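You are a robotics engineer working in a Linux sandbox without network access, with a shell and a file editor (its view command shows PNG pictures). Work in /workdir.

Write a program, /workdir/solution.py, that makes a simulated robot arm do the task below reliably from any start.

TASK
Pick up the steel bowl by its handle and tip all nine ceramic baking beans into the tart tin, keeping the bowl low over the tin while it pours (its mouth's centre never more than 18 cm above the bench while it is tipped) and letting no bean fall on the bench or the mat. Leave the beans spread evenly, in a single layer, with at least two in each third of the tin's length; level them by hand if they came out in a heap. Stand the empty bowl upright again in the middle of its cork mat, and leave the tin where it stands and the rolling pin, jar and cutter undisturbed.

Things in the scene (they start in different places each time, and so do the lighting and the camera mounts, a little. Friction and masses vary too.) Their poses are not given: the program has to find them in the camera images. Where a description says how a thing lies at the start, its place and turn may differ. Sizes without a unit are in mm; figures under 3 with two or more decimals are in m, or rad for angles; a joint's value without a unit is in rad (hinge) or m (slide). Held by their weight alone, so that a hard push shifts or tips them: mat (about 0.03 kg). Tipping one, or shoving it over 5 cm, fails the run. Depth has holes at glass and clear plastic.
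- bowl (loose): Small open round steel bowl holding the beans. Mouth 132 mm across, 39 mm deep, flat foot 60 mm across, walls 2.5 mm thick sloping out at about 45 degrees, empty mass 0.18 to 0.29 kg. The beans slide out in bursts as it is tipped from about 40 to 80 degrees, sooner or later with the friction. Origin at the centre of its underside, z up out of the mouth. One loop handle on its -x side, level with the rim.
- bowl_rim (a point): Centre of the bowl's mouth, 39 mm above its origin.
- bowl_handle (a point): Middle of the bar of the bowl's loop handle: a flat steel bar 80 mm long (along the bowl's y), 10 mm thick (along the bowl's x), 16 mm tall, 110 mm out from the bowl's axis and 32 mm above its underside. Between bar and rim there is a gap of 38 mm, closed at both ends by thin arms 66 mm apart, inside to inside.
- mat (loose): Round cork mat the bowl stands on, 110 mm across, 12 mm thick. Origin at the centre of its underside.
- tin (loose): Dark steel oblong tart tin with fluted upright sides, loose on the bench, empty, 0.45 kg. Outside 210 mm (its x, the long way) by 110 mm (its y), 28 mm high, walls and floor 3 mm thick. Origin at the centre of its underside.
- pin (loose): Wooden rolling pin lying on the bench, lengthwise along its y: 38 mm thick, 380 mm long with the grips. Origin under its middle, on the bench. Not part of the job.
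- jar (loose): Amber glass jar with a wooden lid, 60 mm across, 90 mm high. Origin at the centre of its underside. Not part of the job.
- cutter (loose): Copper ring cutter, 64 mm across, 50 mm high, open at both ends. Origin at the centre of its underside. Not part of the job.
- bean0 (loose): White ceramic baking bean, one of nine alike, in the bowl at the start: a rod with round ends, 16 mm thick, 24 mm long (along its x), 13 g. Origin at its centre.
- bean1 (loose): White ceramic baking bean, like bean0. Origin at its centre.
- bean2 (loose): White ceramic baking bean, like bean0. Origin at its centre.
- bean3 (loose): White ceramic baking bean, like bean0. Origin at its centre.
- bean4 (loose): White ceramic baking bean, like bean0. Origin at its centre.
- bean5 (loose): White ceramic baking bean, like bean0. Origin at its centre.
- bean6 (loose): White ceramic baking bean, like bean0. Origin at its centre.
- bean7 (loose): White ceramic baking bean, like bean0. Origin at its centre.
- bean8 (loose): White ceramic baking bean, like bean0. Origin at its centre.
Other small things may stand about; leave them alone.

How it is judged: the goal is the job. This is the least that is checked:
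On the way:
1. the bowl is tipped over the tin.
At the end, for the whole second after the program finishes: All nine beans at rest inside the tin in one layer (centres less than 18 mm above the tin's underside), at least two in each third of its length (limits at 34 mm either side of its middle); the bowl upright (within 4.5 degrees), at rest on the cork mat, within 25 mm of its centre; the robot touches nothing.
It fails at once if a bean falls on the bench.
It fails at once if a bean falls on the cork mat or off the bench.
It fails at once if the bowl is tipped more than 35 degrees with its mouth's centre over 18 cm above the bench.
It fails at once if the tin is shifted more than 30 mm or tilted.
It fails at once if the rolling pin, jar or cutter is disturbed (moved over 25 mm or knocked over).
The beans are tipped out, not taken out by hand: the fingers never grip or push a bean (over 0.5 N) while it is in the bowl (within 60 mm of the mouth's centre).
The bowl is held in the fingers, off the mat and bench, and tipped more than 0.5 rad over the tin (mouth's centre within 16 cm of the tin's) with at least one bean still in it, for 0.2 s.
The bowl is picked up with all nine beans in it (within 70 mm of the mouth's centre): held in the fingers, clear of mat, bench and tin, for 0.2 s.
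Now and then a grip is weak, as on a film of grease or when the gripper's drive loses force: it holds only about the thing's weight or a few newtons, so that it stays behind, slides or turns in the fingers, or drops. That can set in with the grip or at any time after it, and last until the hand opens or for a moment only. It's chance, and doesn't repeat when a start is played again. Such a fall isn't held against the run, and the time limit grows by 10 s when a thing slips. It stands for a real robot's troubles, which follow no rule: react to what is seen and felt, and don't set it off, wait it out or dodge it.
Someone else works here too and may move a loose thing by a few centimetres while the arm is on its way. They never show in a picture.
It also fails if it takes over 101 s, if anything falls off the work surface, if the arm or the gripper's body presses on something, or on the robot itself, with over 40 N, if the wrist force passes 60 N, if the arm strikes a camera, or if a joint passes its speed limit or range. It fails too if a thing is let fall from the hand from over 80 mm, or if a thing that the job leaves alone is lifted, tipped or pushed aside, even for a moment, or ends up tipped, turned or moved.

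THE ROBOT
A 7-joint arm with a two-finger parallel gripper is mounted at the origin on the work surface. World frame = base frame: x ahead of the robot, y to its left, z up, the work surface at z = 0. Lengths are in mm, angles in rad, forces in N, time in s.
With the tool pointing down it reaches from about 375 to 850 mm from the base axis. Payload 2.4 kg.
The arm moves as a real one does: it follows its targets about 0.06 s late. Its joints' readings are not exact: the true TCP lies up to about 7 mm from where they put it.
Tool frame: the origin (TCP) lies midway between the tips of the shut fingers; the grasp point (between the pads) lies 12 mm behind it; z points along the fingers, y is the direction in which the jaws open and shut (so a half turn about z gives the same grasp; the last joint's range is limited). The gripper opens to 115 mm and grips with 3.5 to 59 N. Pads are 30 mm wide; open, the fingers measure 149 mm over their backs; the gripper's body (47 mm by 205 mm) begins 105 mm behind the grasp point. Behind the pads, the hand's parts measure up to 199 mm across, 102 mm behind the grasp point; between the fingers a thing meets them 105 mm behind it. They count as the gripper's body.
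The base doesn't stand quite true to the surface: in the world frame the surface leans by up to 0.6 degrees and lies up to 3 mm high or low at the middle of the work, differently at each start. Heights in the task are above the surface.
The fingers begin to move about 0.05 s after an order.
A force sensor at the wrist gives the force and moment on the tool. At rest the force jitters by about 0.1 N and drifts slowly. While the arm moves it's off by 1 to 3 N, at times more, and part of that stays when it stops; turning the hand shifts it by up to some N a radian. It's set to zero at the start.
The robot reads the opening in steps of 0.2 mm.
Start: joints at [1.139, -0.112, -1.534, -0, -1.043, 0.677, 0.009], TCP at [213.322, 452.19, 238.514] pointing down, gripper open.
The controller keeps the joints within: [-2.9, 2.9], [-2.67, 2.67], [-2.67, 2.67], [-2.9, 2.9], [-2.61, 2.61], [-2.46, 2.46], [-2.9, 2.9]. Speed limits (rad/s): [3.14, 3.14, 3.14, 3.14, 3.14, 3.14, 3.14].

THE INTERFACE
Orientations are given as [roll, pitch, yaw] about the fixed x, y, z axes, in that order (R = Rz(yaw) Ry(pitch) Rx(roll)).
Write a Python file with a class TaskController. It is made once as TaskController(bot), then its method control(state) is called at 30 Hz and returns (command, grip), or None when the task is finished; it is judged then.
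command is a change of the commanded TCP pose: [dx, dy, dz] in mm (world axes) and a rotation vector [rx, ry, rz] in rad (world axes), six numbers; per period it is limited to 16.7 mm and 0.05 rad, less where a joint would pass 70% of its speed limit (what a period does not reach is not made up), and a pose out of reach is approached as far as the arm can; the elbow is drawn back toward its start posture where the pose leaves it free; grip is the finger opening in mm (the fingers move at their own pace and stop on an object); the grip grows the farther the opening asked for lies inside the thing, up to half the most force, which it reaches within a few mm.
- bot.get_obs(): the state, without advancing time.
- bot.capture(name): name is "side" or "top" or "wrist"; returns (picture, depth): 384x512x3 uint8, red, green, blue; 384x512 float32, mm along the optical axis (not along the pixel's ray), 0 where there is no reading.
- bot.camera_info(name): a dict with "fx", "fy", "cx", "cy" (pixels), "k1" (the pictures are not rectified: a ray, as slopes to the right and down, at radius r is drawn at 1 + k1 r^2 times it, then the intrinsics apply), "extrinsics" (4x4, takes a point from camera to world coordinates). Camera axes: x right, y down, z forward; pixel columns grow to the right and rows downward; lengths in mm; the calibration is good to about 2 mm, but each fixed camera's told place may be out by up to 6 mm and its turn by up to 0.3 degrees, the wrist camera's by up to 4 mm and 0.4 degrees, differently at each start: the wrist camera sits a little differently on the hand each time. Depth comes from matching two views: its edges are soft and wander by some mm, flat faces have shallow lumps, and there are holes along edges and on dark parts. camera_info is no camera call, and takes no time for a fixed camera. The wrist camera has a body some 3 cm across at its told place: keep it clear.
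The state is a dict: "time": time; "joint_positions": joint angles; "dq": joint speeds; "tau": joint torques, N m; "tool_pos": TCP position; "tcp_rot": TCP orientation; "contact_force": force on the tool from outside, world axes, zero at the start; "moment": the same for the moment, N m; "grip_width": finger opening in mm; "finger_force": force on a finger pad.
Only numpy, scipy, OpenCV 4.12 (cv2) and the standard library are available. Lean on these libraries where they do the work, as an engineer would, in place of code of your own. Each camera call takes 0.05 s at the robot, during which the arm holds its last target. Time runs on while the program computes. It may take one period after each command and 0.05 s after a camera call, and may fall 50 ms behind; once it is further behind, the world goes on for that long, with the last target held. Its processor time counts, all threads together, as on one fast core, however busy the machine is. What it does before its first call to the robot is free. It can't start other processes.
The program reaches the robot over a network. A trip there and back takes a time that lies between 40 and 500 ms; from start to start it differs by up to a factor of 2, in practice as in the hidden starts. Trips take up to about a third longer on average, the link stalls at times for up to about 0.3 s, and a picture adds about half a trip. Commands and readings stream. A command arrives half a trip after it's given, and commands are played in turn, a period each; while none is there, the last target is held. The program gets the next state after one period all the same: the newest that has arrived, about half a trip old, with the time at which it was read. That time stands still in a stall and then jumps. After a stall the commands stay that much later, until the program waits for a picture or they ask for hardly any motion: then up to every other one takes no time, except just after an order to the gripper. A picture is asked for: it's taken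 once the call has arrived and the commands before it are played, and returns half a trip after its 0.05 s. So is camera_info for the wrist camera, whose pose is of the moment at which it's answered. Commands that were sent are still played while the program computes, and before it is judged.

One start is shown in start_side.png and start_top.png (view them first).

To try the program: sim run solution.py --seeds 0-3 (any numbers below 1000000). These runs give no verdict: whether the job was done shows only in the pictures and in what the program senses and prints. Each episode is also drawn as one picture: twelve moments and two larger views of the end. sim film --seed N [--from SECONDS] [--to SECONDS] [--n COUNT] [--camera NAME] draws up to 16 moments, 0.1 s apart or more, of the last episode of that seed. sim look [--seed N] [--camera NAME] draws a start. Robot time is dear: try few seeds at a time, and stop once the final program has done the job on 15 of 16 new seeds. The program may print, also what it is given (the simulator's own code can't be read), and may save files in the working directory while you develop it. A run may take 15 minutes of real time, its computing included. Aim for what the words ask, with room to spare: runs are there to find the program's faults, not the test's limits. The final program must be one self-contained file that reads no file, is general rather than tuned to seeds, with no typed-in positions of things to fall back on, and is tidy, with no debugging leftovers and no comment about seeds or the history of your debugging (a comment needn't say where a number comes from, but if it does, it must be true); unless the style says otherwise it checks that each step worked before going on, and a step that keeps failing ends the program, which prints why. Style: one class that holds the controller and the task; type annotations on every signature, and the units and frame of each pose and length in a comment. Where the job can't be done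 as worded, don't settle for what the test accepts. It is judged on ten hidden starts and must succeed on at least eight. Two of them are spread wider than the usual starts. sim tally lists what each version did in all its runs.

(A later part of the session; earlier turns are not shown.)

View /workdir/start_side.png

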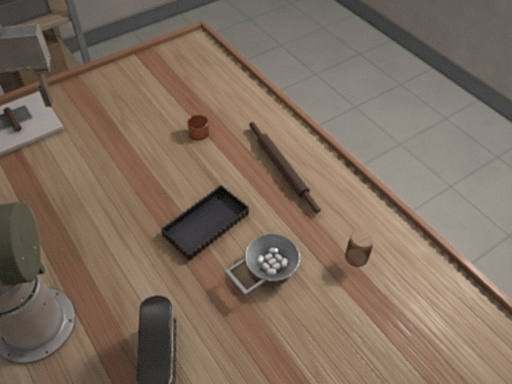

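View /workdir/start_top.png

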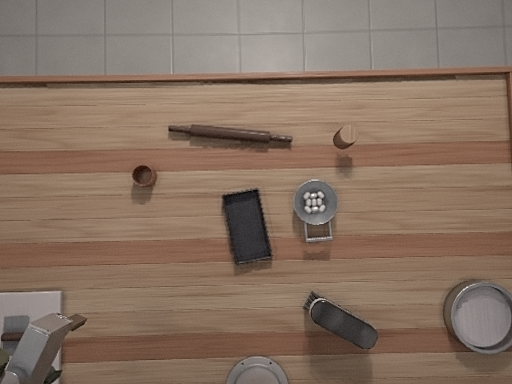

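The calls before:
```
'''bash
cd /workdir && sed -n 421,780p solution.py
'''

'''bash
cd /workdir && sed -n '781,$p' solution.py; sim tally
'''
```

```text
        A `solid` handle is met anywhere within it, so a fit cannot settle on its hidden faces.
        """
        radius, z = np.hypot(points[:, 0], points[:, 1]), points[:, 2]
        handle = self._handle_distance(points)
        distance = np.maximum(handle + 1.0, 0.0) if solid else np.abs(handle)
        for (r0, z0), (dr, dz) in zip(BOWL_PROFILE, np.diff(BOWL_PROFILE, axis=0)):
            along = np.clip(((radius - r0) * dr + (z - z0) * dz) / (dr * dr + dz * dz), 0.0, 1.0)
            distance = np.minimum(distance, np.hypot(radius - r0 - along * dr, z - z0 - along * dz))
        return distance

    def _off_hand(self, points: Array) -> Array:
        """Which world points are not on the fingers or the gripper's body."""
        x, y, z = self._local(self._tool_pose(), points).T
        out = np.abs(y) - self.state["grip_width"] / 2
        fingers = (np.abs(x) < 20.0) & (out > -2.0) & (out < 22.0) & (z < 6.0)
        return ~(fingers | (np.abs(x) < 40.0) & (np.abs(y) < 115.0) & (z < -95.0))

    def _bowl_points(self, view: View, guess: Array) -> Array:
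        """World points of a view that may lie on a bowl near `guess`."""
        chosen = (view["heights"] > 17.0) & (view["sharp"] | view["far"])
        points = view["points"][chosen]
        points = points[np.linalg.norm(self._local(guess, points) - [-20.0, 0.0, 25.0], axis=1) < 150.0]
        return self._thin(points[self._off_hand(points)], 1200)

    def _align_bowl(self, points: Array, pose: Array, scales: tuple[float, ...], free: int) -> Array:
        """Move `pose` onto world `points`, in the first `free` of x, y, z, yaw, roll and pitch."""
        def moved(change: Array) -> Array:  # in the bowl's frame; mm and hundredths of a rad
            x, y, z, yaw, roll, pitch = np.r_[change, np.zeros(6 - free)]
            step = np.eye(4)
            step[:3, :3] = Rotation.from_rotvec(np.array([roll, pitch, yaw]) / 100.0).as_matrix()
            step[:3, 3] = [x, y, z]
            return pose @ step

        for scale in scales:
            rough, local = scale > 2.0, self._local(pose, points)
            among_beans = (np.hypot(local[:, 0], local[:, 1]) < 46.0) & (local[:, 2] < 29.0)
            used = points[~among_beans] if rough else points
            if len(used) > 20:
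                pose = moved(self._robust_fit(
                    lambda change: self._bowl_distance(self._local(moved(change), used), rough),
                    np.zeros(free), (scale,)))
        return pose

    def _bowl_support(self, points: Array, pose: Array, slack: float) -> tuple[float, int]:
        """The share of the points in the bowl's upper wall that lie on it, and how many are on the handle."""
        local = self._local(pose, points)
        radius = np.hypot(local[:, 0], local[:, 1])
        matched = self._bowl_distance(local) < slack
        wall = (radius > 46.0) & (radius < RIM_RADIUS - 3.0) & (local[:, 2] > 5.0) & (local[:, 2] < 55.0)
        return np.sum(matched & wall) / max(wall.sum(), 100), int(np.sum(matched & (radius > RIM_RADIUS + 8.0)))

    def _fit_bowl(self, view: View, guess: Array) -> Optional[Array]:
        """The bowl's pose, close to `guess`; None if the view does not bear that out.

        A fixed camera's view is only good for the bowl's position, not for its turn.
        """
        far, points = view["far"], self._bowl_points(view, guess)
        if len(points) < 200:
            return None
        if far:
            pose = self._align_bowl(points, guess, (10.0, 4.0), 3)
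        else:
            pose = self._turn_to_handle(points, self._align_bowl(points, guess, (5.0, 2.5), 6))
            pose = self._align_bowl(points, pose, (3.0, 1.5), 6)
        share, on_handle = self._bowl_support(points, pose, 5.0 if far else 2.5)
        return pose if share > 0.62 and (far or on_handle >= 20) else None

    def _turn_to_handle(self, points: Array, pose: Array) -> Array:
        """`pose` turned about the bowl's axis so that its handle lies on the most world points."""
        local = self._local(pose, points)
        local = local[np.hypot(local[:, 0], local[:, 1]) > RIM_RADIUS + 8.0]
        yaws = np.radians(np.arange(0, 360, 3))
        turned = local @ Rotation.from_euler("z", yaws[:, None]).as_matrix()
        scores = (5.0 - self._handle_distance(turned.reshape(-1, 3))).clip(min=0.0).reshape(len(yaws), -1).sum(axis=1)
        return pose @ self._pose(0.0, yaws[np.argmax(scores)])

    def _find_bowl(self, view: View) -> bool:
        """Update the bowl's pose from a wrist view, even if it has been moved or has fallen askew."""
        pose = self._fit_bowl(view, self.bowl)
        if pose is None:
            points = self._bowl_points(view, self.bowl)
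            high = points[points[:, 2] > self._bench_z(view, self.bowl[:3, 3]) + TIN_HEIGHT + 3.0]
            tips = [(0.0, 0.0)] + [(yaw, 0.7) for yaw in np.arange(6) * np.pi / 3]
            for yaw, tip in tips if len(high) > 100 else []:
                start = self._pose(np.median(high, axis=0), yaw, tip) @ self._pose([0.0, 0.0, -28.0])
                start = self._align_bowl(self._thin(high, 300), start, (25.0, 10.0, 2.0), 6)
                pose = self._fit_bowl(view, start)
                if pose is not None:
                    break
        if pose is not None:
            self.bowl, self.bench_z = pose, self._bench_z(view, pose[:3, 3])
        return pose is not None

    def _unclaimed(self, points: Array) -> Array:
        """Those of the world points that are neither on the bowl nor on an obstacle."""
        keep = self._bowl_distance(self._local(self.bowl, points)) > 10.0
        if len(self.obstacles):
            keep &= cKDTree(self.obstacles[:, :2]).query(points[:, :2], distance_upper_bound=16.0)[0] > 16.0
        return points[keep]

    def _fit_tin(self, views: list[View]) -> bool:
        """Update the tin's pose from the top of its wall; False if too little of it shows."""
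        points = []
        for view in views:
            low = 13.0 if view["far"] else 20.0  # from afar the thin wall blurs and looks lower
            wall = view["points"][(view["heights"] > low) & (view["heights"] < TIN_HEIGHT + 4.0)]
            wall = wall[self._box_distance(self._local(self.tin, wall)[:, :2], TIN_WALL) < 60.0]
            points.append(self._thin(self._unclaimed(wall), 900))
        points = np.vstack(points)
        if len(points) < 60:
            return False

        def placed(place: Array) -> Array:  # from world x, y (mm) and yaw in hundredths of a rad
            return self._pose([place[0], place[1], self._bench_z(views[0], place)], place[2] / 100.0)

        def residuals(place: Array) -> Array:
            return self._box_distance(self._local(placed(place), points)[:, :2], TIN_WALL)

        fits = []
        for along, scales in ((0.0, (5.0, 2.5)), (-25.0, (25.0, 8.0, 2.5)), (25.0, (25.0, 8.0, 2.5))):
            start = [*self._world(self.tin, [along, 0.0, 0.0])[:2], 100.0 * self._yaw(self.tin)]
            fits.append(self._robust_fit(residuals, start, scales))
        place = min(fits, key=lambda fit: np.minimum(np.abs(residuals(fit)), 4.0).sum())
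        x, y, _ = self._local(placed(place), points[np.abs(residuals(place)) < 4.0]).T
        side_seen = len(np.unique(np.round(x[np.abs(x) < TIN_WALL[0] - 12.0] / 10.0)))  # in 10 mm pieces
        end_seen = len(np.unique(np.round(y[np.abs(y) < TIN_WALL[1] - 12.0] / 10.0)))
        if side_seen < 10 or end_seen < 5 or len(x) < 0.3 * len(points):
            return False
        self.tin = placed(place)
        return True

    def _fit_mat(self, views: list[View]) -> bool:
        """Update the mat's place from its top and the bare bench round it; False if it is hidden."""
        tops, bare = [], []
        for view in views:
            near = view["sharp"] & (np.linalg.norm(view["points"][:, :2] - self.mat[:2, 3], axis=1) < 110.0)
            top = view["points"][near & (np.abs(view["heights"] - MAT_HEIGHT) < 3.0)]
            top = top[self._box_distance(self._local(self.tin, top)[:, :2], TIN_WALL) > 15.0]
            tops.append(self._thin(self._unclaimed(top)[:, :2], 500))
            bare.append(self._thin(view["points"][near & (view["heights"] < 3.0), :2], 1500))
        tops, bare = np.vstack(tops), np.vstack(bare)
        if len(tops) < 150:
            return False

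        def residuals(centre: Array) -> Array:
            return np.r_[np.maximum(0.0, np.linalg.norm(tops - centre, axis=1) - MAT_RADIUS),
                         np.maximum(0.0, MAT_RADIUS - np.linalg.norm(bare - centre, axis=1)),
                         0.2 * (centre - self.mat[:2, 3])]

        centre = self._robust_fit(residuals, self.mat[:2, 3], (25.0, 8.0, 3.0))
        if np.mean(residuals(centre)[:len(tops)] < 4.0) < 0.6:
            return False
        self.mat[:2, 3] = centre
        return True

    def _beans_in_bowl(self, view: View) -> bool:
        """Whether a wrist view shows something standing proud of the bowl's inside."""
        points = self._local(self.bowl, view["points"][view["sharp"] & (view["heights"] > 8.0)])
        radius = np.hypot(points[:, 0], points[:, 1])
        proud = points[:, 2] - np.interp(radius, *BOWL_PROFILE.T)
        return bool(np.sum((radius < 58.0) & (proud > 8.0) & (proud < 30.0)) > 60)

    def _survey(self) -> None:
        """Find the bowl, the tin and the obstacles from a fixed camera."""
        for camera in ("top", "side", "top"):
            view = self._look(camera)
            self.tin = self._search(view, 9.0, 34.0, lambda xy: self._box_distance(xy, TIN_WALL),
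                                    np.radians(np.arange(0, 180, 6)))
            guess = self._search(view, 36.0, 62.0, lambda xy: np.linalg.norm(xy, axis=-1) - 58.0, np.zeros(1))
            bowl = self._fit_bowl(view, self._shifted(guess, [0.0, 0.0, MAT_HEIGHT]))
            if bowl is not None and self._fit_tin([view]):
                break
        else:
            raise RuntimeError("the bowl or the tin cannot be found")
        self.bowl = self._turn_to_handle(self._bowl_points(view, bowl), bowl)
        self.bench_z = self._bench_z(view, bowl[:3, 3])
        self.mat = self._pose([*bowl[:2, 3], self.bench_z], self._yaw(self.bowl))
        points = view["points"][(view["heights"] > 14.0) & view["sharp"]]
        points = np.unique(np.round(points / 10.0), axis=0) * 10.0
        arm = self._forward(np.array([self.state["joint_positions"]]))[0][0]
        arm = np.vstack([np.linspace(start, end, 6) for start, end in itertools.pairwise(arm)])
        points = points[(cKDTree(arm).query(points)[0] > 150.0)
                        & (self._bowl_distance(self._local(self.bowl, points)) > 28.0)
                        & (self._box_distance(self._local(self.tin, points)[:, :2], TIN_WALL) > 22.0)]
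        self.obstacles = np.vstack([points, points * [1.0, 1.0, 0.6]])  # tops, and the unseen sides below

    # ------------------------------------------------------------------ planning the pour

    def _grasp(self, flip: float, lean: float) -> Array:
        """TCP pose in the bowl's frame: jaws across the bar, fingers leaning by `lean` toward its +y.

        `flip` (1 or -1) is the side of the tool's y axis that the bowl is on.  The tips reach GRASP_DEPTH
        past the bar, or as far as the bench or the tin allows, off the bar's middle if that helps.
        """
        grasp = self._pose(0.0, roll=lean) @ self._pose(0.0, flip * np.pi / 2, np.pi)
        span = BAR_OPENING / 2 + 2 * FINGER_HALF[1]
        outline = [[x * FINGER_HALF[0], y * span, 0.0] for x in (-1, 0, 1) for y in (-1, -0.5, 0.5, 1)]
        options = []
        for slide in (0.0, -8.0, 8.0):  # mm along the bar
            grasp[:3, 3] = BAR_CENTRE + [0.0, slide, 0.0] + GRASP_DEPTH * grasp[:3, 2]
            tool = self.bowl @ grasp
            tips = self._world(tool, outline)
            over_tin = self._box_distance(self._local(self.tin, tips)[:, :2], TIN_WALL) < 7.0
            too_low = np.max(self.bench_z + np.where(over_tin, TIN_HEIGHT + 2.0, 4.5) - tips[:, 2])
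            short = max(too_low, 0.0) / max(-tool[2, 2], 0.3)
            options.append((short + 0.5 * abs(slide), self._backed_off(grasp, short)))
        return min(options, key=lambda option: option[0])[1]

    def _pour_pose(self, plan: Plan, tip: float) -> Array:
        """The bowl's pose when it is tipped by `tip` over the tin, as low as it can safely be.

        It tips toward plan["heading"] (from the tin's x axis), over the plan["side"] of its y axis.
        """
        pose = self._pose(0.0, plan["heading"] - plan["side"] * np.pi / 2, -plan["side"] * tip)
        lip = self._world(pose, [0.0, plan["side"] * RIM_RADIUS, RIM_Z])
        ahead, across = np.cos(plan["heading"]), np.sin(plan["heading"])
        along = max(np.interp(tip, SWEEP_TIPS, SWEEP), SWEEP[-1] + STREAM_HALF_WIDTH * abs(across))
        pose[:2, 3] = [np.sign(ahead) * along, -THROW * across] - lip[:2]
        shell = self._world(pose, BOWL_SHELL)
        inset = -self._box_distance(shell[:, :2], TIN_INSIDE)
        least = np.interp(inset, [WALL_CLEARANCE, 2.0 * WALL_CLEARANCE], [TIN_HEIGHT + WALL_CLEARANCE, LIP_HEIGHT])
        pose[2, 3] = max(np.max(least - shell[:, 2]), CARRY_HEIGHT - 100.0 * tip)
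        return self.tin @ pose

    def _carry_path(self, start: Array, end: Array, z: float) -> list[Array]:
        """Upright bowl poses at world `z` (mm) from above `start` to above `end`."""
        turn = self._wrap(self._yaw(end) - self._yaw(start))
        return [self._pose([*(start[:2, 3] + share * (end[:2, 3] - start[:2, 3])), z],
                           self._yaw(start) + share * turn) for share in np.linspace(0.0, 1.0, 6)]

    def _righting_path(self, tipped: Array, height: float) -> list[Array]:
        """Bowl poses from `tipped` back to upright, with the lowest point at `height` mm throughout."""
        roll = np.arctan2(tipped[2, 1], tipped[2, 2])
        path = []
        for back in np.linspace(0.0, roll, 10):
            pose = tipped @ self._pose([0.0, 0.0, 30.0], roll=-back) @ self._pose([0.0, 0.0, -30.0])
            pose[2, 3] += self.tin[2, 3] + height - self._world(pose, BOWL_SHELL)[:, 2].min()
            path.append(pose)
        return path

    def _bowl_stages(self, route: Plan) -> list[Array]:
        """Poses that the bowl passes through, from where it is until it is back on the mat."""
        z = self.tin[2, 3] + CARRY_HEIGHT + route["raise"]
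        if route["pour"]:
            pours = [self._pour_pose(route, tip) for tip in (0.0, SWEEP_TIPS[0], SWEEP_TIPS[-1], FULL_TIP)]
            there = [*self._carry_path(self.bowl, pours[0], z), *pours[1:]]
            there.append(self._righting_path(there[-1], CARRY_HEIGHT)[-1])
        else:
            there = [self._pose([*self.bowl[:2, 3], z], self._yaw(self.bowl))] * 10
        return [self.bowl, *there, *self._carry_path(there[-1], self.mat, z)[1:]]

    def _plan(self) -> Plan:
        """The way to handle the bowl that leaves the most room to the arm's limits and the obstacles.

        "flip", "lean": see _grasp; "side", "heading": see _pour_pose; "skew": the heading's angle
        to the tin's length; "raise": mm to carry it higher than usual; "pour": 0 to take it
        straight to the mat, because it is empty or lies too badly for a grip that can pour.
        """
        routes = [{"pour": 0.0, "skew": 0.0, "raise": extra} for extra in (0.0, 30.0)]
        on_mat = np.linalg.norm(self.bowl[:2, 3] - self.mat[:2, 3]) < 20.0 and self._tilt(self.bowl) < 0.1
        if not self.emptied:
            routes = ([] if on_mat else routes) + [
                {"pour": 1.0, "side": side, "heading": end + skew, "skew": skew, "raise": extra}
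                for side, end, skew, extra in itertools.product(
                    (1.0, -1.0), (0.0, np.pi), (0.0, -0.45, 0.45, -0.9, 0.9), (0.0, 30.0))]
        grips = [{"flip": flip, "lean": lean} for flip in (1.0, -1.0) for lean in (-0.65, -0.42, 0.0, 0.42, 0.65)]
        grasps = np.array([self._grasp(**grip) for grip in grips])
        depths = (BAR_CENTRE[2] - grasps[:, 2, 3]) / -grasps[:, 2, 2]  # mm of finger past the bar
        stages = np.array([self._bowl_stages(route) for route in routes])
        route_index, grip_index = np.array([
            (i, j) for i, route in enumerate(routes) for j, grip in enumerate(grips)
            if not route["pour"] or grip["lean"] * route["side"] > 0.0]).T
        plans = [{**routes[i], **grips[j]} for i, j in zip(route_index, grip_index)]
        tools = stages[route_index] @ grasps[grip_index, None]
        joints = [self._inverse(tools[:, 0])]
        for stage in range(1, tools.shape[1]):
            joints.append(self._inverse(tools[:, stage], joints[-1]))
        joints = np.stack(joints, 1)
        arm = self._forward(joints.reshape(-1, 7))[0].reshape(*joints.shape[:2], 8, 3)
        tree = cKDTree(self.obstacles)

        def gap(poses: Array, points: Array) -> Array:  # per row of poses: mm from their points to the obstacles
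            placed = points @ poses[..., :3, :3].swapaxes(-1, -2) + poses[..., None, :3, 3]
            return tree.query(placed, distance_upper_bound=65.0)[0].min(axis=(1, 2))

        # Each margin is 0 at the limit and 1 where there is room enough.
        margins = {
            "joint range": (JOINT_LIMITS - np.abs(joints)).min(axis=(1, 2)) / 0.35,
            "reach": (905.0 - np.linalg.norm(arm[:, :, 5] - arm[:, :, 1], axis=-1)).min(1) / 50.0,
            "arm's base": (np.linalg.norm(arm[:, :, 5, :2], axis=-1) - 200.0).min(1) / 100.0,
            "wrist height": (arm[:, :, 4:6, 2].min(axis=(1, 2)) - 200.0) / 80.0,
            "hand": (gap(tools, HAND_POINTS) - 32.0) / 30.0,
            "bowl": (gap(stages[:, 1:], BOWL_SHELL[::5]) - 5.0)[route_index] / 20.0,
            "grasp depth": (depths[grip_index] + 3.0) / 22.0,
        }
        cost = sum(10.0 * np.maximum(0.0, 1.0 - margin) ** 2 for margin in margins.values())
        cost += 0.15 * np.abs(np.diff(joints, axis=1)).max(axis=2).sum(axis=1)
        cost += [0.5 * (p["flip"] < 0) + 3.0 * abs(p["skew"]) + p["raise"] / 30.0 - 2.5 * p["pour"] for p in plans]
        best = int(np.argmin(cost))
        tightest = min(margins, key=lambda name: margins[name][best])
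        if margins[tightest][best] < -0.2:
            raise RuntimeError(f"there is no safe way to handle the bowl ({tightest})")
        return plans[best]

    # ------------------------------------------------------------------ handling the bowl

    def _slipped(self) -> bool:
        """Whether the fingers no longer sit on the bar as they did when they took it."""
        return abs(self.state["grip_width"] - self.held_width) > 1.5 or self.state["finger_force"] < 15.0

    def _check_hold(self) -> Steps:
        """Measure how the bowl sits in the hand; returns the view, or None if it is not held firmly."""
        view = yield from self._look_from_wrist()
        self.bowl = self._tool_pose() @ self.held
        if self._slipped() or not self._find_bowl(view):
            return None
        self.held = np.linalg.inv(self._tool_pose()) @ self.bowl
        return view

    def _move_bowl(self, poses: list[Array], speed: float, turn: float = 0.9) -> Steps:
        """Move the held bowl through `poses`, as _glide, going on after a brief slip; False if it is lost."""
        for _ in range(3):
            path = [pose @ np.linalg.inv(self.held) for pose in poses]
            if (yield from self._glide(path, speed, turn, self._slipped)):
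                self.bowl = poses[-1]
                return True
            self._say("the grip on the bowl gave way")
            self.deadline = TIME_LIMIT + SLIP_ALLOWANCE
            poses = poses[int(np.argmin([np.linalg.norm((pose - self.target) * [100.0, 100.0, 100.0, 1.0])
                                         for pose in path])):]
            if (yield from self._check_hold()) is None:
                break
        return False

    def _pick_up(self, plan: Plan) -> Steps:
        """Take the bowl by its handle and lift it; returns whether it is held well."""
        self.opening = BAR_OPENING
        yield from self._travel(self._backed_off(self.bowl @ self._grasp(plan["flip"], plan["lean"]), 150.0))
        for look in range(4):  # close in, until two looks agree that the bowl has not been moved
            bar = self._world(self.bowl, BAR_CENTRE)
            if not self._find_bowl((yield from self._look_from_wrist())):
                return False
            grasp = self._grasp(plan["flip"], plan["lean"])
            ready = self._backed_off(self.bowl @ grasp, 60.0)
            if look > 0 and np.linalg.norm(self._world(self.bowl, BAR_CENTRE) - bar) < 7.0:
                break
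            in_line = self._backed_off(ready, np.clip(-self._local(ready, self.target[:3, 3])[2], 0.0, 60.0))
            yield from self._glide([in_line, ready], 160.0)
        else:
            return False
        at_mat_height = abs(self.bowl[2, 3] - self.bench_z - MAT_HEIGHT) < 3.0
        if at_mat_height and np.linalg.norm(self.bowl[:2, 3] - self.mat[:2, 3]) < 80.0:
            self.mat[:2, 3] = self.bowl[:2, 3]
        self.held = np.linalg.inv(grasp)
        if not (yield from self._glide([ready, self.bowl @ grasp], 55.0, stop=self._bump_guard(6.0))):
            return False
        yield from self._close(0.0)
        self.held_width = self.state["grip_width"]
        if abs(self.held_width - 2.0 * BAR_HALF[0]) > 2.5:
            return False
```

```text
        lift = max(15.0, self.bench_z + CARRY_HEIGHT + 3.0 - self._world(self.bowl, BOWL_SHELL)[:, 2].min())
        if not (yield from self._move_bowl([self._shifted(self.bowl, [0.0, 0.0, lift])], 50.0)):
            return False
        if (yield from self._check_hold()) is None:
            return False
        return bool(np.linalg.norm((self.held @ grasp)[:3, 3]) < 8.0)  # the bar has not slid in the pads

    def _carry(self, goal: Array, extra: float, speed: float) -> Steps:
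        """Carry the bowl upright to above the pose `goal`, `extra` mm higher than usual, at `speed` mm/s.

        Returns the wrist view there, or None if the grip is lost.
        """
        z = self.bench_z + CARRY_HEIGHT + extra + BENCH_SLOPE * np.linalg.norm(goal[:2, 3] - self.bowl[:2, 3])
        if not (yield from self._move_bowl(self._carry_path(self.bowl, goal, z), speed)):
            return None
        return (yield from self._check_hold())

    def _pour(self, plan: Plan) -> Steps:
        """Tip the beans along the tin and right the bowl again; returns whether it is still held."""
        located = self._fit_tin(self._look_from_afar())
        view = yield from self._carry(self._pour_pose(plan, 0.0), plan["raise"], 170.0)
        if view is None:
            return False
        self.tin[2, 3] = self._bench_z(view, self.tin[:3, 3])
        if not (self._fit_tin([view, *self._look_from_afar()]) or located):
            raise RuntimeError("the tin cannot be seen well enough to pour")
        # Each stage: from tip, to tip, mm/s, rad/s.  The beans leave in the third.
        for first, last, speed, turn in ((0.0, SAFE_TIP, 100.0, 0.6), (SAFE_TIP, SWEEP_TIPS[0], 60.0, 0.25),
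                                         (SWEEP_TIPS[0], SWEEP_TIPS[-1], 22.0, 0.1),
                                         (SWEEP_TIPS[-1], FULL_TIP, 70.0, 0.25)):
            path = [self._pour_pose(plan, tip) for tip in np.linspace(first, last, 15)]
            if not (yield from self._move_bowl(path, speed, turn)):
                return False
            if last in (SAFE_TIP, FULL_TIP):
                view = yield from self._check_hold()
                if view is None:
                    return False
                if last == SAFE_TIP:
                    self._fit_tin([view, *self._look_from_afar()])
        if not (yield from self._move_bowl(self._righting_path(self.bowl, CARRY_HEIGHT), 150.0)):
            return False
        return (yield from self._check_hold()) is not None

    def _put_back(self, plan: Plan) -> Steps:
        """Stand the bowl on the middle of its mat; returns whether it was held all the way."""
        self._fit_mat(self._look_from_afar())
        view = yield from self._carry(self.mat, plan["raise"], 190.0)
        if view is None:
            return False
        self._fit_mat([view])
        rest = self._pose([*self.mat[:2, 3], self.bench_z + MAT_HEIGHT], self._yaw(self.mat))
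        above = self._shifted(rest, [0.0, 0.0, self.bowl[2, 3] - rest[2, 3]])
        if not (yield from self._move_bowl([above, self._shifted(rest, [0.0, 0.0, 5.0])], 70.0)):
            return False
        yield from self._glide([self._shifted(rest, [0.0, 0.0, -2.0]) @ np.linalg.inv(self.held)], 16.0,
                               stop=self._bump_guard(4.0), ease=0.25)
        self.bowl = rest
        return True

    def _set_down_here(self) -> Steps:
        """With a failing grip: right the hand and lower it until the bowl rests on what is below."""
        bowl = self.target @ self.held
        if self._tilt(bowl) > 0.4 and self._box_distance(self._local(self.tin, bowl[:3, 3])[:2], TIN_WALL) < 40.0:
            path = self._righting_path(bowl, TIN_HEIGHT + 2.0)
            yield from self._glide([pose @ np.linalg.inv(self.held) for pose in path], 120.0, 0.9)
            bowl = path[-1]
        below = MAT_HEIGHT if np.linalg.norm(bowl[:2, 3] - self.mat[:2, 3]) < MAT_RADIUS + FOOT_RADIUS else TIN_FLOOR
        drop = min(self._world(bowl, BOWL_SHELL)[:, 2].min() - below, self.target[2, 3] - 14.0) - self.bench_z
        if drop > 0.0:
            yield from self._glide([self._shifted(self.target, [0.0, 0.0, -drop])], 25.0,
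                                   stop=self._bump_guard(4.0), ease=0.25)
        self.bowl = self.target @ self.held

    def _let_go(self) -> Steps:
        """Open the fingers, draw them out of the handle and find the bowl again; returns the view."""
        if self.state["grip_width"] > 4.0:
            yield from self._open(BAR_OPENING)
        clear = self._shifted(self._backed_off(self.target, 110.0), [0.0, 0.0, 40.0])
        yield from self._glide([self._backed_off(self.target, 55.0), clear], 160.0)
        self.opening = BAR_OPENING
        view = yield from self._look_from_wrist()
        if not self._find_bowl(view):
            x, y = self.bowl[:2, 3]
            overhead = self._pose([x, y, 230.0], np.arctan2(y, x) + np.pi, np.pi)
            yield from self._travel(overhead @ self._pose([40.0, -20.0, 0.0]))
            view = yield from self._look_from_wrist()
            if not self._find_bowl(view):
                raise RuntimeError("the bowl cannot be found again")
        return view

    def _bowl_is_back(self, view: View) -> bool:
        """Whether the bowl stands upright on the middle of its mat."""
        self._fit_mat([view])
        return bool(np.linalg.norm(self.bowl[:2, 3] - self.mat[:2, 3]) < 15.0
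                    and abs(self.bowl[2, 3] - self.bench_z - MAT_HEIGHT) < 4.0 and self._tilt(self.bowl) < 0.06)

    def _empty_bowl(self) -> Steps:
        """Pour and put the bowl back, taking it again whenever the grip fails or beans are left."""
        for _ in range(6):
            plan = self._plan()
            done = yield from self._pick_up(plan)
            if done and plan["pour"]:
                done = yield from self._pour(plan)
            if done:
                done = yield from self._put_back(plan)
            if not done:
                self._say("the bowl is not held well: taking it again")
                if self.state["grip_width"] > 4.0 and self.state["finger_force"] > 1.0 and self.opening == 0.0:
                    yield from self._set_down_here()
            view = yield from self._let_go()
            self.emptied = not self._beans_in_bowl(view)
            if self.emptied and self._bowl_is_back(view):
                off = np.linalg.norm(self.bowl[:2, 3] - self.mat[:2, 3])
                self._say(f"the empty bowl stands {off:.0f} mm from the middle of its mat")
                return
            self._fit_tin([view])
        raise RuntimeError("the bowl could not be emptied and put back")

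    # ------------------------------------------------------------------ levelling the beans

    @staticmethod
    def _bean_cores(beans: Array) -> Array:
        """Both ends and the middle of each bean's core line, from rows (x, y, height, yaw, pitch)."""
        yaw, pitch = beans[:, 3], beans[:, 4]
        axes = np.c_[np.cos(yaw) * np.cos(pitch), np.sin(yaw) * np.cos(pitch), np.sin(pitch)]
        return beans[:, None, :3] + BEAN_CORE * np.array([-1.0, 0.0, 1.0])[:, None] * axes[:, None]

    def _bean_distance(self, bean: Array, points: Array) -> Array:
        """Signed distance (mm) from points to a bean's surface, both in the tin's frame."""
        _, centre, end = self._bean_cores(bean[None])[0]
        along = np.clip((points - centre) @ (end - centre) / BEAN_CORE ** 2, -1.0, 1.0)
        return np.linalg.norm(points - centre - np.outer(along, end - centre), axis=1) - BEAN_RADIUS

    def _find_beans(self, view: View) -> Array:
        """Beans as rows (x, y, height, yaw, pitch), in mm and rad in the tin's frame, highest first."""
        raised = (view["heights"] > TIN_FLOOR + 7.0) & (view["heights"] < 50.0) & view["sharp"]
        points = np.c_[self._local(self.tin, view["points"][raised])[:, :2], view["heights"][raised]]
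        inside = self._box_distance(points[:, :2], TIN_INSIDE) < -1.0
        if inside.sum() < 100:
            return np.zeros((0, 5))
        grey = view["grey"][raised]
        points = self._thin(points[inside & (grey > 0.5 * np.percentile(grey[inside], 85))], 2500)
        enough = len(points) / BEAN_COUNT / 4
        beans, left = [], points
        while len(beans) < BEAN_COUNT and len(left) > enough:
            patches = cKDTree(left).query(left, 12)[1]
            top = left[patches].mean(axis=1)[np.argmax(left[patches, 2].mean(axis=1))]
            patch = left[np.linalg.norm(left - top, axis=1) < 18.0]
            guesses = [np.r_[top + [shift * np.cos(yaw), shift * np.sin(yaw), -BEAN_RADIUS], yaw, 0.0]
                       for yaw in np.arange(6) * np.pi / 6 for shift in (-3.5, 0.0, 3.5)]
            guess = max(guesses, key=lambda g: np.maximum(0.0, 2.0 - np.abs(self._bean_distance(g, patch))).sum())
            scale = np.array([1.0, 1.0, 1.0, 0.2, 0.2])
            bean = scale * self._robust_fit(lambda b: self._bean_distance(b * scale, patch), guess / scale, (1.2,))
            distance = self._bean_distance(bean, left)
            if np.sum(np.abs(distance) < 1.5) > enough:
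                beans.append(bean)
                left = left[distance > 2.0]
            else:
                left = left[np.linalg.norm(left - top, axis=1) > 5.0]
        return np.array(beans).reshape(-1, 5)

    @staticmethod
    def _unevenness(beans: Array) -> int:
        """How many beans the thirds lack of three each, plus FAULT for each fault that must be mended.

        The faults: a bean rides on others, or a third has fewer than two clear of its limits.
        """
        x = beans[beans[:, 2] < RIDING_HEIGHT, 0]
        counts = np.bincount(np.digitize(x, [-THIRD, THIRD]), minlength=3)
        sure = np.array([np.sum(x < -THIRD - 3.0), np.sum(np.abs(x) < THIRD - 3.0), np.sum(x > THIRD + 3.0)])
        return int(np.maximum(0, 3 - counts).sum() + FAULT * (np.maximum(0, 2 - sure).sum() + len(beans) - len(x)))

    def _finger_room(self, hands: Array, beans: Array) -> Array:
        """Room (mm) that each of `hands` has to spare among the tin's wall and `beans`.

        A hand is a row (x, y, angle of the jaws' axis, opening), in mm and rad in the tin's frame.
        At no room, it keeps WALL_GAP from the wall or rolls a bean aside by NUDGE.
        """
        cos, sin = np.cos(hands[:, 2:3]), np.sin(hands[:, 2:3])
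        span = hands[:, 3:] / 2 + 2 * FINGER_HALF[1]
        extent = span * np.abs(np.c_[cos, sin]) + FINGER_HALF[0] * np.abs(np.c_[sin, cos])
        room = 2.0 * ((TIN_INSIDE - np.abs(hands[:, :2]) - extent).min(axis=1) - WALL_GAP)
        if len(beans):
            x, y = (self._bean_cores(beans)[..., :2].reshape(-1, 2) - hands[:, None, :2]).transpose(2, 0, 1)
            across, along = y * cos - x * sin, np.abs(x * cos + y * sin)
            finger = self._box_distance(np.stack([across, along - span + FINGER_HALF[1]], -1), FINGER_HALF)
            between = np.where(along < span, np.abs(across) - FINGER_HALF[0] + 3.0, np.inf)
            room = np.minimum(room, np.minimum(finger - BEAN_RADIUS + NUDGE, between).min(axis=1))
        return room

    def _best_pick(self, bean: Array, others: Array, angles: Array) -> tuple[float, float, Array]:
        """The best hand (see _finger_room) to take `bean` with: its merit, its room (mm), itself."""
        gaps = (0.0, 2.0, 4.5)  # mm from the bean to either pad
        angle, aside, near, far = np.array(list(itertools.product(
            angles, (0.0, -3.0, 3.0, -6.0, 6.0, -8.5, 8.5, -10.5, 10.5), gaps, gaps))).T
        ahead = (far - near) / 2
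        opening = 2 * (BEAN_RADIUS + BEAN_CORE * np.abs(np.cos(angle - bean[3]))) + near + far
        hands = np.c_[bean[0] + ahead * np.cos(angle) - aside * np.sin(angle),
                      bean[1] + ahead * np.sin(angle) + aside * np.cos(angle), angle, opening]
        room = np.minimum(self._finger_room(hands, others[others[:, 2] > bean[2] - 9.0]),
                          np.minimum(near, far) + NUDGE)
        merit = 2.0 * np.minimum(room, 2.5) + 0.5 * room - 0.02 * aside ** 2 - 0.5 * np.abs(angle)
        best = np.argmax(merit)
        return merit[best], room[best], hands[best]

    def _best_place(self, pick: Array, third: int, others: Array, angles: Array) -> tuple[float, Array]:
        """The best hand (see _finger_room) to leave a bean in a third (-1, 0, 1): its room (mm), itself."""
        x, y, angle = np.array(list(itertools.product(
            np.arange(-18.0, 19.0, 4.0), np.arange(-32.0, 33.0, 4.0), angles[::2]))).T
        hands = np.c_[2 * THIRD * third + x, y, angle, np.full(len(x), pick[3] + RELEASE_EXTRA)]
        room = self._finger_room(hands, others)
        apart = cKDTree(others[:, :2]).query(hands[:, :2])[0]
        best = np.argmax(np.minimum(room, 7.0) + 0.04 * apart - 0.06 * np.abs(x) - np.abs(angle - pick[2]))
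        return room[best], hands[best]

    def _plan_move(self, beans: Array, angles: Array, failed: list[Array]) -> Optional[tuple[Array, Array, Array]]:
        """The bean whose move evens the spread best, with the hands that take it and leave it.

        `angles` are those that the jaws' axis may take to the tin's x axis.
        """
        now = self._unevenness(beans)
        least_room = 0.0 if now >= 2 else 1.0
        moves = []
        for index, bean in enumerate(beans):
            others = np.delete(beans, index, axis=0)
            moved = [np.vstack([others, [2 * THIRD * third, 0.0, BEAN_RADIUS, 0.0, 0.0]]) for third in (-1, 0, 1)]
            gains = [now - self._unevenness(after) for after in moved]
            misses = sum(np.linalg.norm(bean[:2] - missed[:2]) < 6.0 for missed in failed)
            if max(gains) > 0 and misses < 2:
                merit, room, pick = self._best_pick(bean, others, angles)
                moves += [(merit - 3.0 * misses + 0.3 * gain + 0.5 * abs(third), bean, others, pick, third)
                          for third, gain in zip((-1, 0, 1), gains) if gain > 0 and room >= least_room]
        for _, bean, others, pick, third in sorted(moves, key=lambda move: -move[0]):
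            room, place = self._best_place(pick, third, others, angles)
            if room >= least_room:
                return bean, pick, place
        return None

    def _plan_drag(self, beans: Array) -> tuple[Array, Array, Array]:
        """A bean to roll out of a pack too tight for the fingers, and the shut hands to do it between."""
        def cost(index: int, toward: float) -> float:
            ahead, aside = toward * (beans[:, 0] - beans[index, 0]), np.abs(beans[:, 1] - beans[index, 1])
            in_the_way = np.sum((ahead > 0.0) & (ahead < DRAG_LENGTH + 12.0) & (aside < 2 * BEAN_RADIUS))
            after = beans.copy()
            after[index, [0, 2]] = beans[index, 0] + toward * DRAG_LENGTH, BEAN_RADIUS
            blocked = abs(after[index, 0]) > TIN_INSIDE[0] - 2 * BEAN_RADIUS
            return (self._unevenness(after) + 3.0 * in_the_way + 100.0 * blocked
                    - 0.2 * np.std(after[:, 0]) + 0.01 * abs(beans[index, 1]))

        index, toward = min(itertools.product(range(len(beans)), (-1.0, 1.0)), key=lambda drag: cost(*drag))
        bean = beans[index]
        limits = TIN_INSIDE - 2 * FINGER_HALF[1] - 4.0
        start = np.clip(bean[:2] - [6.0 * toward, np.copysign(4.0, bean[1])], -limits, limits)
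        end = np.clip(start + [DRAG_LENGTH * toward, -0.3 * start[1]], -limits, limits)
        return bean, np.r_[start, 0.0, 0.0], np.r_[end, 0.0, 0.0]

    def _hand_pose(self, view: View, hand: Array, height: float, base_yaw: float) -> Array:
        """TCP pose, pointing down, for a hand (see _finger_room) with its tips at `height` mm.

        `base_yaw` is the tool's world yaw at which the jaws' axis lies along the tin.
        """
        place = self._world(self.tin, [hand[0], hand[1], 0.0])
        return self._pose([place[0], place[1], self._bench_z(view, place) + height], base_yaw + hand[2], np.pi)

    def _lower_hand(self, pose: Array) -> Steps:
        """Go down to the TCP `pose` gently; eases off and returns False if the fingers meet something."""
        if (yield from self._glide([pose], 28.0, stop=self._bump_guard(4.0), ease=0.3)):
            return True
        yield from self._glide([self._shifted(self._tool_pose(), [0.0, 0.0, 3.0])], 150.0, ease=0.1)
        return False

    def _move_bean(self, view: View, bean: Array, pick: Array, place: Array, base_yaw: float) -> Steps:
        """Take a bean with the hand `pick` and leave it with `place`; returns whether it was taken."""
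        def at(hand: Array, height: float) -> Array:  # TCP pose with the tips at `height` mm
            return self._hand_pose(view, hand, height, base_yaw)

        self.opening = pick[3]
        low = max(TIP_HEIGHT, bean[2] - 4.5)
        hover = HOVER_HEIGHT + low - TIP_HEIGHT
        yield from self._glide([at(pick, hover + 15.0), at(pick, hover - 4.0)], 170.0, 1.25)
        taken = (yield from self._lower_hand(at(pick, low))) and (yield from self._close(6.0))
        if taken:
            across = [at(pick, hover + 4.0), at(place, hover + 4.0), at(place, TIN_HEIGHT + 3.0)]
            yield from self._glide(across, 120.0, 1.25, ease=0.4)
            if self.state["grip_width"] > 7.0:
                yield from self._lower_hand(at(place, TIP_HEIGHT + 0.5))
                yield from self._wait(0.1)
        yield from self._open(place[3] if taken else pick[3])
        yield from self._glide([self._shifted(self.target, [0.0, 0.0, 28.0])], 90.0, ease=0.4)
        return taken

    def _drag_bean(self, view: View, bean: Array, start: Array, end: Array, base_yaw: float) -> Steps:
        """Lay the shut finger tips lightly on a bean and draw it from the hand `start` to `end`."""
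        def at(hand: Array, above: float) -> Array:  # TCP pose with the tips `above` mm over the bean's top
            return self._hand_pose(view, hand, bean[2] + BEAN_RADIUS + above, base_yaw)

        self.opening = 0.0
        yield from self._glide([at(start, 35.0), at(start, 4.0)], 130.0, 1.25)
        yield from self._wait(0.35)
        yield from self._glide([at(start, -5.0)], 5.0, stop=self._bump_guard(1.2), ease=0.1)
        pressed = self.target[2, 3] - at(start, 0.0)[2, 3]
        yield from self._glide([at(end, pressed), at(end, 25.0)], 45.0, stop=self._bump_guard(15.0))
        yield from self._glide([self._shifted(self.target, [0.0, 0.0, 20.0])], 110.0, ease=0.3)

    def _level(self) -> Steps:
        """Move beans one by one until each third of the tin holds three, or no better can be done."""
        yaws = self._yaw(self.tin) + np.array([-0.5, 0.5]) * np.pi  # hand yaws with the jaws along the tin
        wrists = self._inverse(np.array([self._pose(self.tin[:3, 3], yaw, np.pi) for yaw in yaws]))[:, 6]
        best = np.argmin(np.abs(wrists))
        turn = yaws[best] - self._yaw(self.tin)
        middle = np.clip(0.0, wrists[best] - 1.0, wrists[best] + 1.0)  # keeps the last joint in range
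        angles = np.radians(7.5) * (np.arange(-12, 13) + 2 * np.round(middle / np.radians(15.0)))
        failed: list[Array] = []   # beans that could not be taken
        history: list[int] = []    # the unevenness at each look
        while True:
            above = self._pose(self.tin[:3, 3] + [0.0, 0.0, 90.0], self._yaw(self.tin) + turn, np.pi)
            yield from self._travel(above @ self._pose([54.0, -CAMERA_PLACE[1], 0.0]))  # the tin clear of the fingers
            view = yield from self._look_from_wrist()
            if not (self._fit_tin([view]) or self._fit_tin([view, self._look("top"), self._look("side")])):
                raise RuntimeError("the tin cannot be seen")
            beans = self._find_beans(view)
            if len(beans) < 6:
                raise RuntimeError(f"only {len(beans)} beans can be seen in the tin")
            uneven = self._unevenness(beans)
            history.append(uneven)
            stuck = len(history) - np.argmin(history) > 5
            if stuck or self.state["time"] > (self.deadline - 8.0 if uneven >= FAULT else TIME_LIMIT - 20.0):
                break
            base_yaw = self._yaw(self.tin) + turn
            move = self._plan_move(beans, angles, failed)
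            if move is not None:
                if not (yield from self._move_bean(view, *move, base_yaw)):
                    failed.append(move[0])
            elif uneven >= 2 and (len(beans) == BEAN_COUNT or uneven >= FAULT):
                yield from self._drag_bean(view, *self._plan_drag(beans), base_yaw)
            else:
                break
            if self.state["time"] > self.deadline - 3.5:
                raise RuntimeError("no time is left to check the last bean's move")
        counts = np.bincount(np.digitize(beans[:, 0], [-THIRD, THIRD]), minlength=3).tolist()
        if uneven >= FAULT:
            raise RuntimeError(f"{'no move helps' if stuck else 'time is up'} with {counts} beans in the thirds")
        if len(beans) < BEAN_COUNT:
            raise RuntimeError(f"only {len(beans)} beans can be seen in the tin")
        self._say(f"done: the thirds of the tin hold {counts} beans")

    # ------------------------------------------------------------------ the task

    def _task(self) -> Steps:
        self._survey()
        self._calibrate_wrist()
        yield from self._empty_bowl()
        yield from self._level()
versions 1-3: 5 runs
version 4, dev/run.py: 4 runs, on seeds 3-6; peak wrist force 30 N, highest fall 22 mm, largest shift of a thing to be left alone 4 mm
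version 5, dev/run.py: 6 runs, on seeds 7-12; peak wrist force 10 N, highest fall 19 mm, largest shift of a thing to be left alone 1 mm
version 6, dev/runc.py: 1 runs, on seeds 14; peak wrist force 7 N, highest fall 12 mm, largest shift of a thing to be left alone 1 mm
version 7, dev/runb.py: 1 runs, on seeds 13; peak wrist force 8 N, highest fall 22 mm, largest shift of a thing to be left alone 1 mm
version 8, dev/runa.py: 1 runs, on seeds 10; peak wrist force 5 N, highest fall 17 mm, largest shift of a thing to be left alone 5 mm
version 9, dev/run.py: 8 runs, on seeds 15-22; peak wrist force 10 N, highest fall 19 mm, largest shift of a thing to be left alone 3 mm
version 10, dev/runc.py: 1 runs, on seeds 25; peak wrist force 6 N, highest fall 37 mm, largest shift of a thing to be left alone 0 mm
version 11, dev/rund.py: 1 runs, on seeds 26; peak wrist force 14 N, highest fall 14 mm, largest shift of a thing to be left alone 0 mm
version 12, dev/runa.py: 1 runs, on seeds 23; peak wrist force 8 N, highest fall 16 mm, largest shift of a thing to be left alone 17 mm
version 13, dev/runb.py: 1 runs, on seeds 24; peak wrist force 6 N, highest fall 12 mm, largest shift of a thing to be left alone 2 mm
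version 14, dev/runa.py: 1 runs, on seeds 27; peak wrist force 4 N, highest fall 18 mm, largest shift of a thing to be left alone 0 mm
version 15, dev/runb.py: 2 runs, on seeds 28-29; peak wrist force 18 N, highest fall 16 mm, largest shift of a thing to be left alone 0 mm
The program as it stands hasn't run.
```

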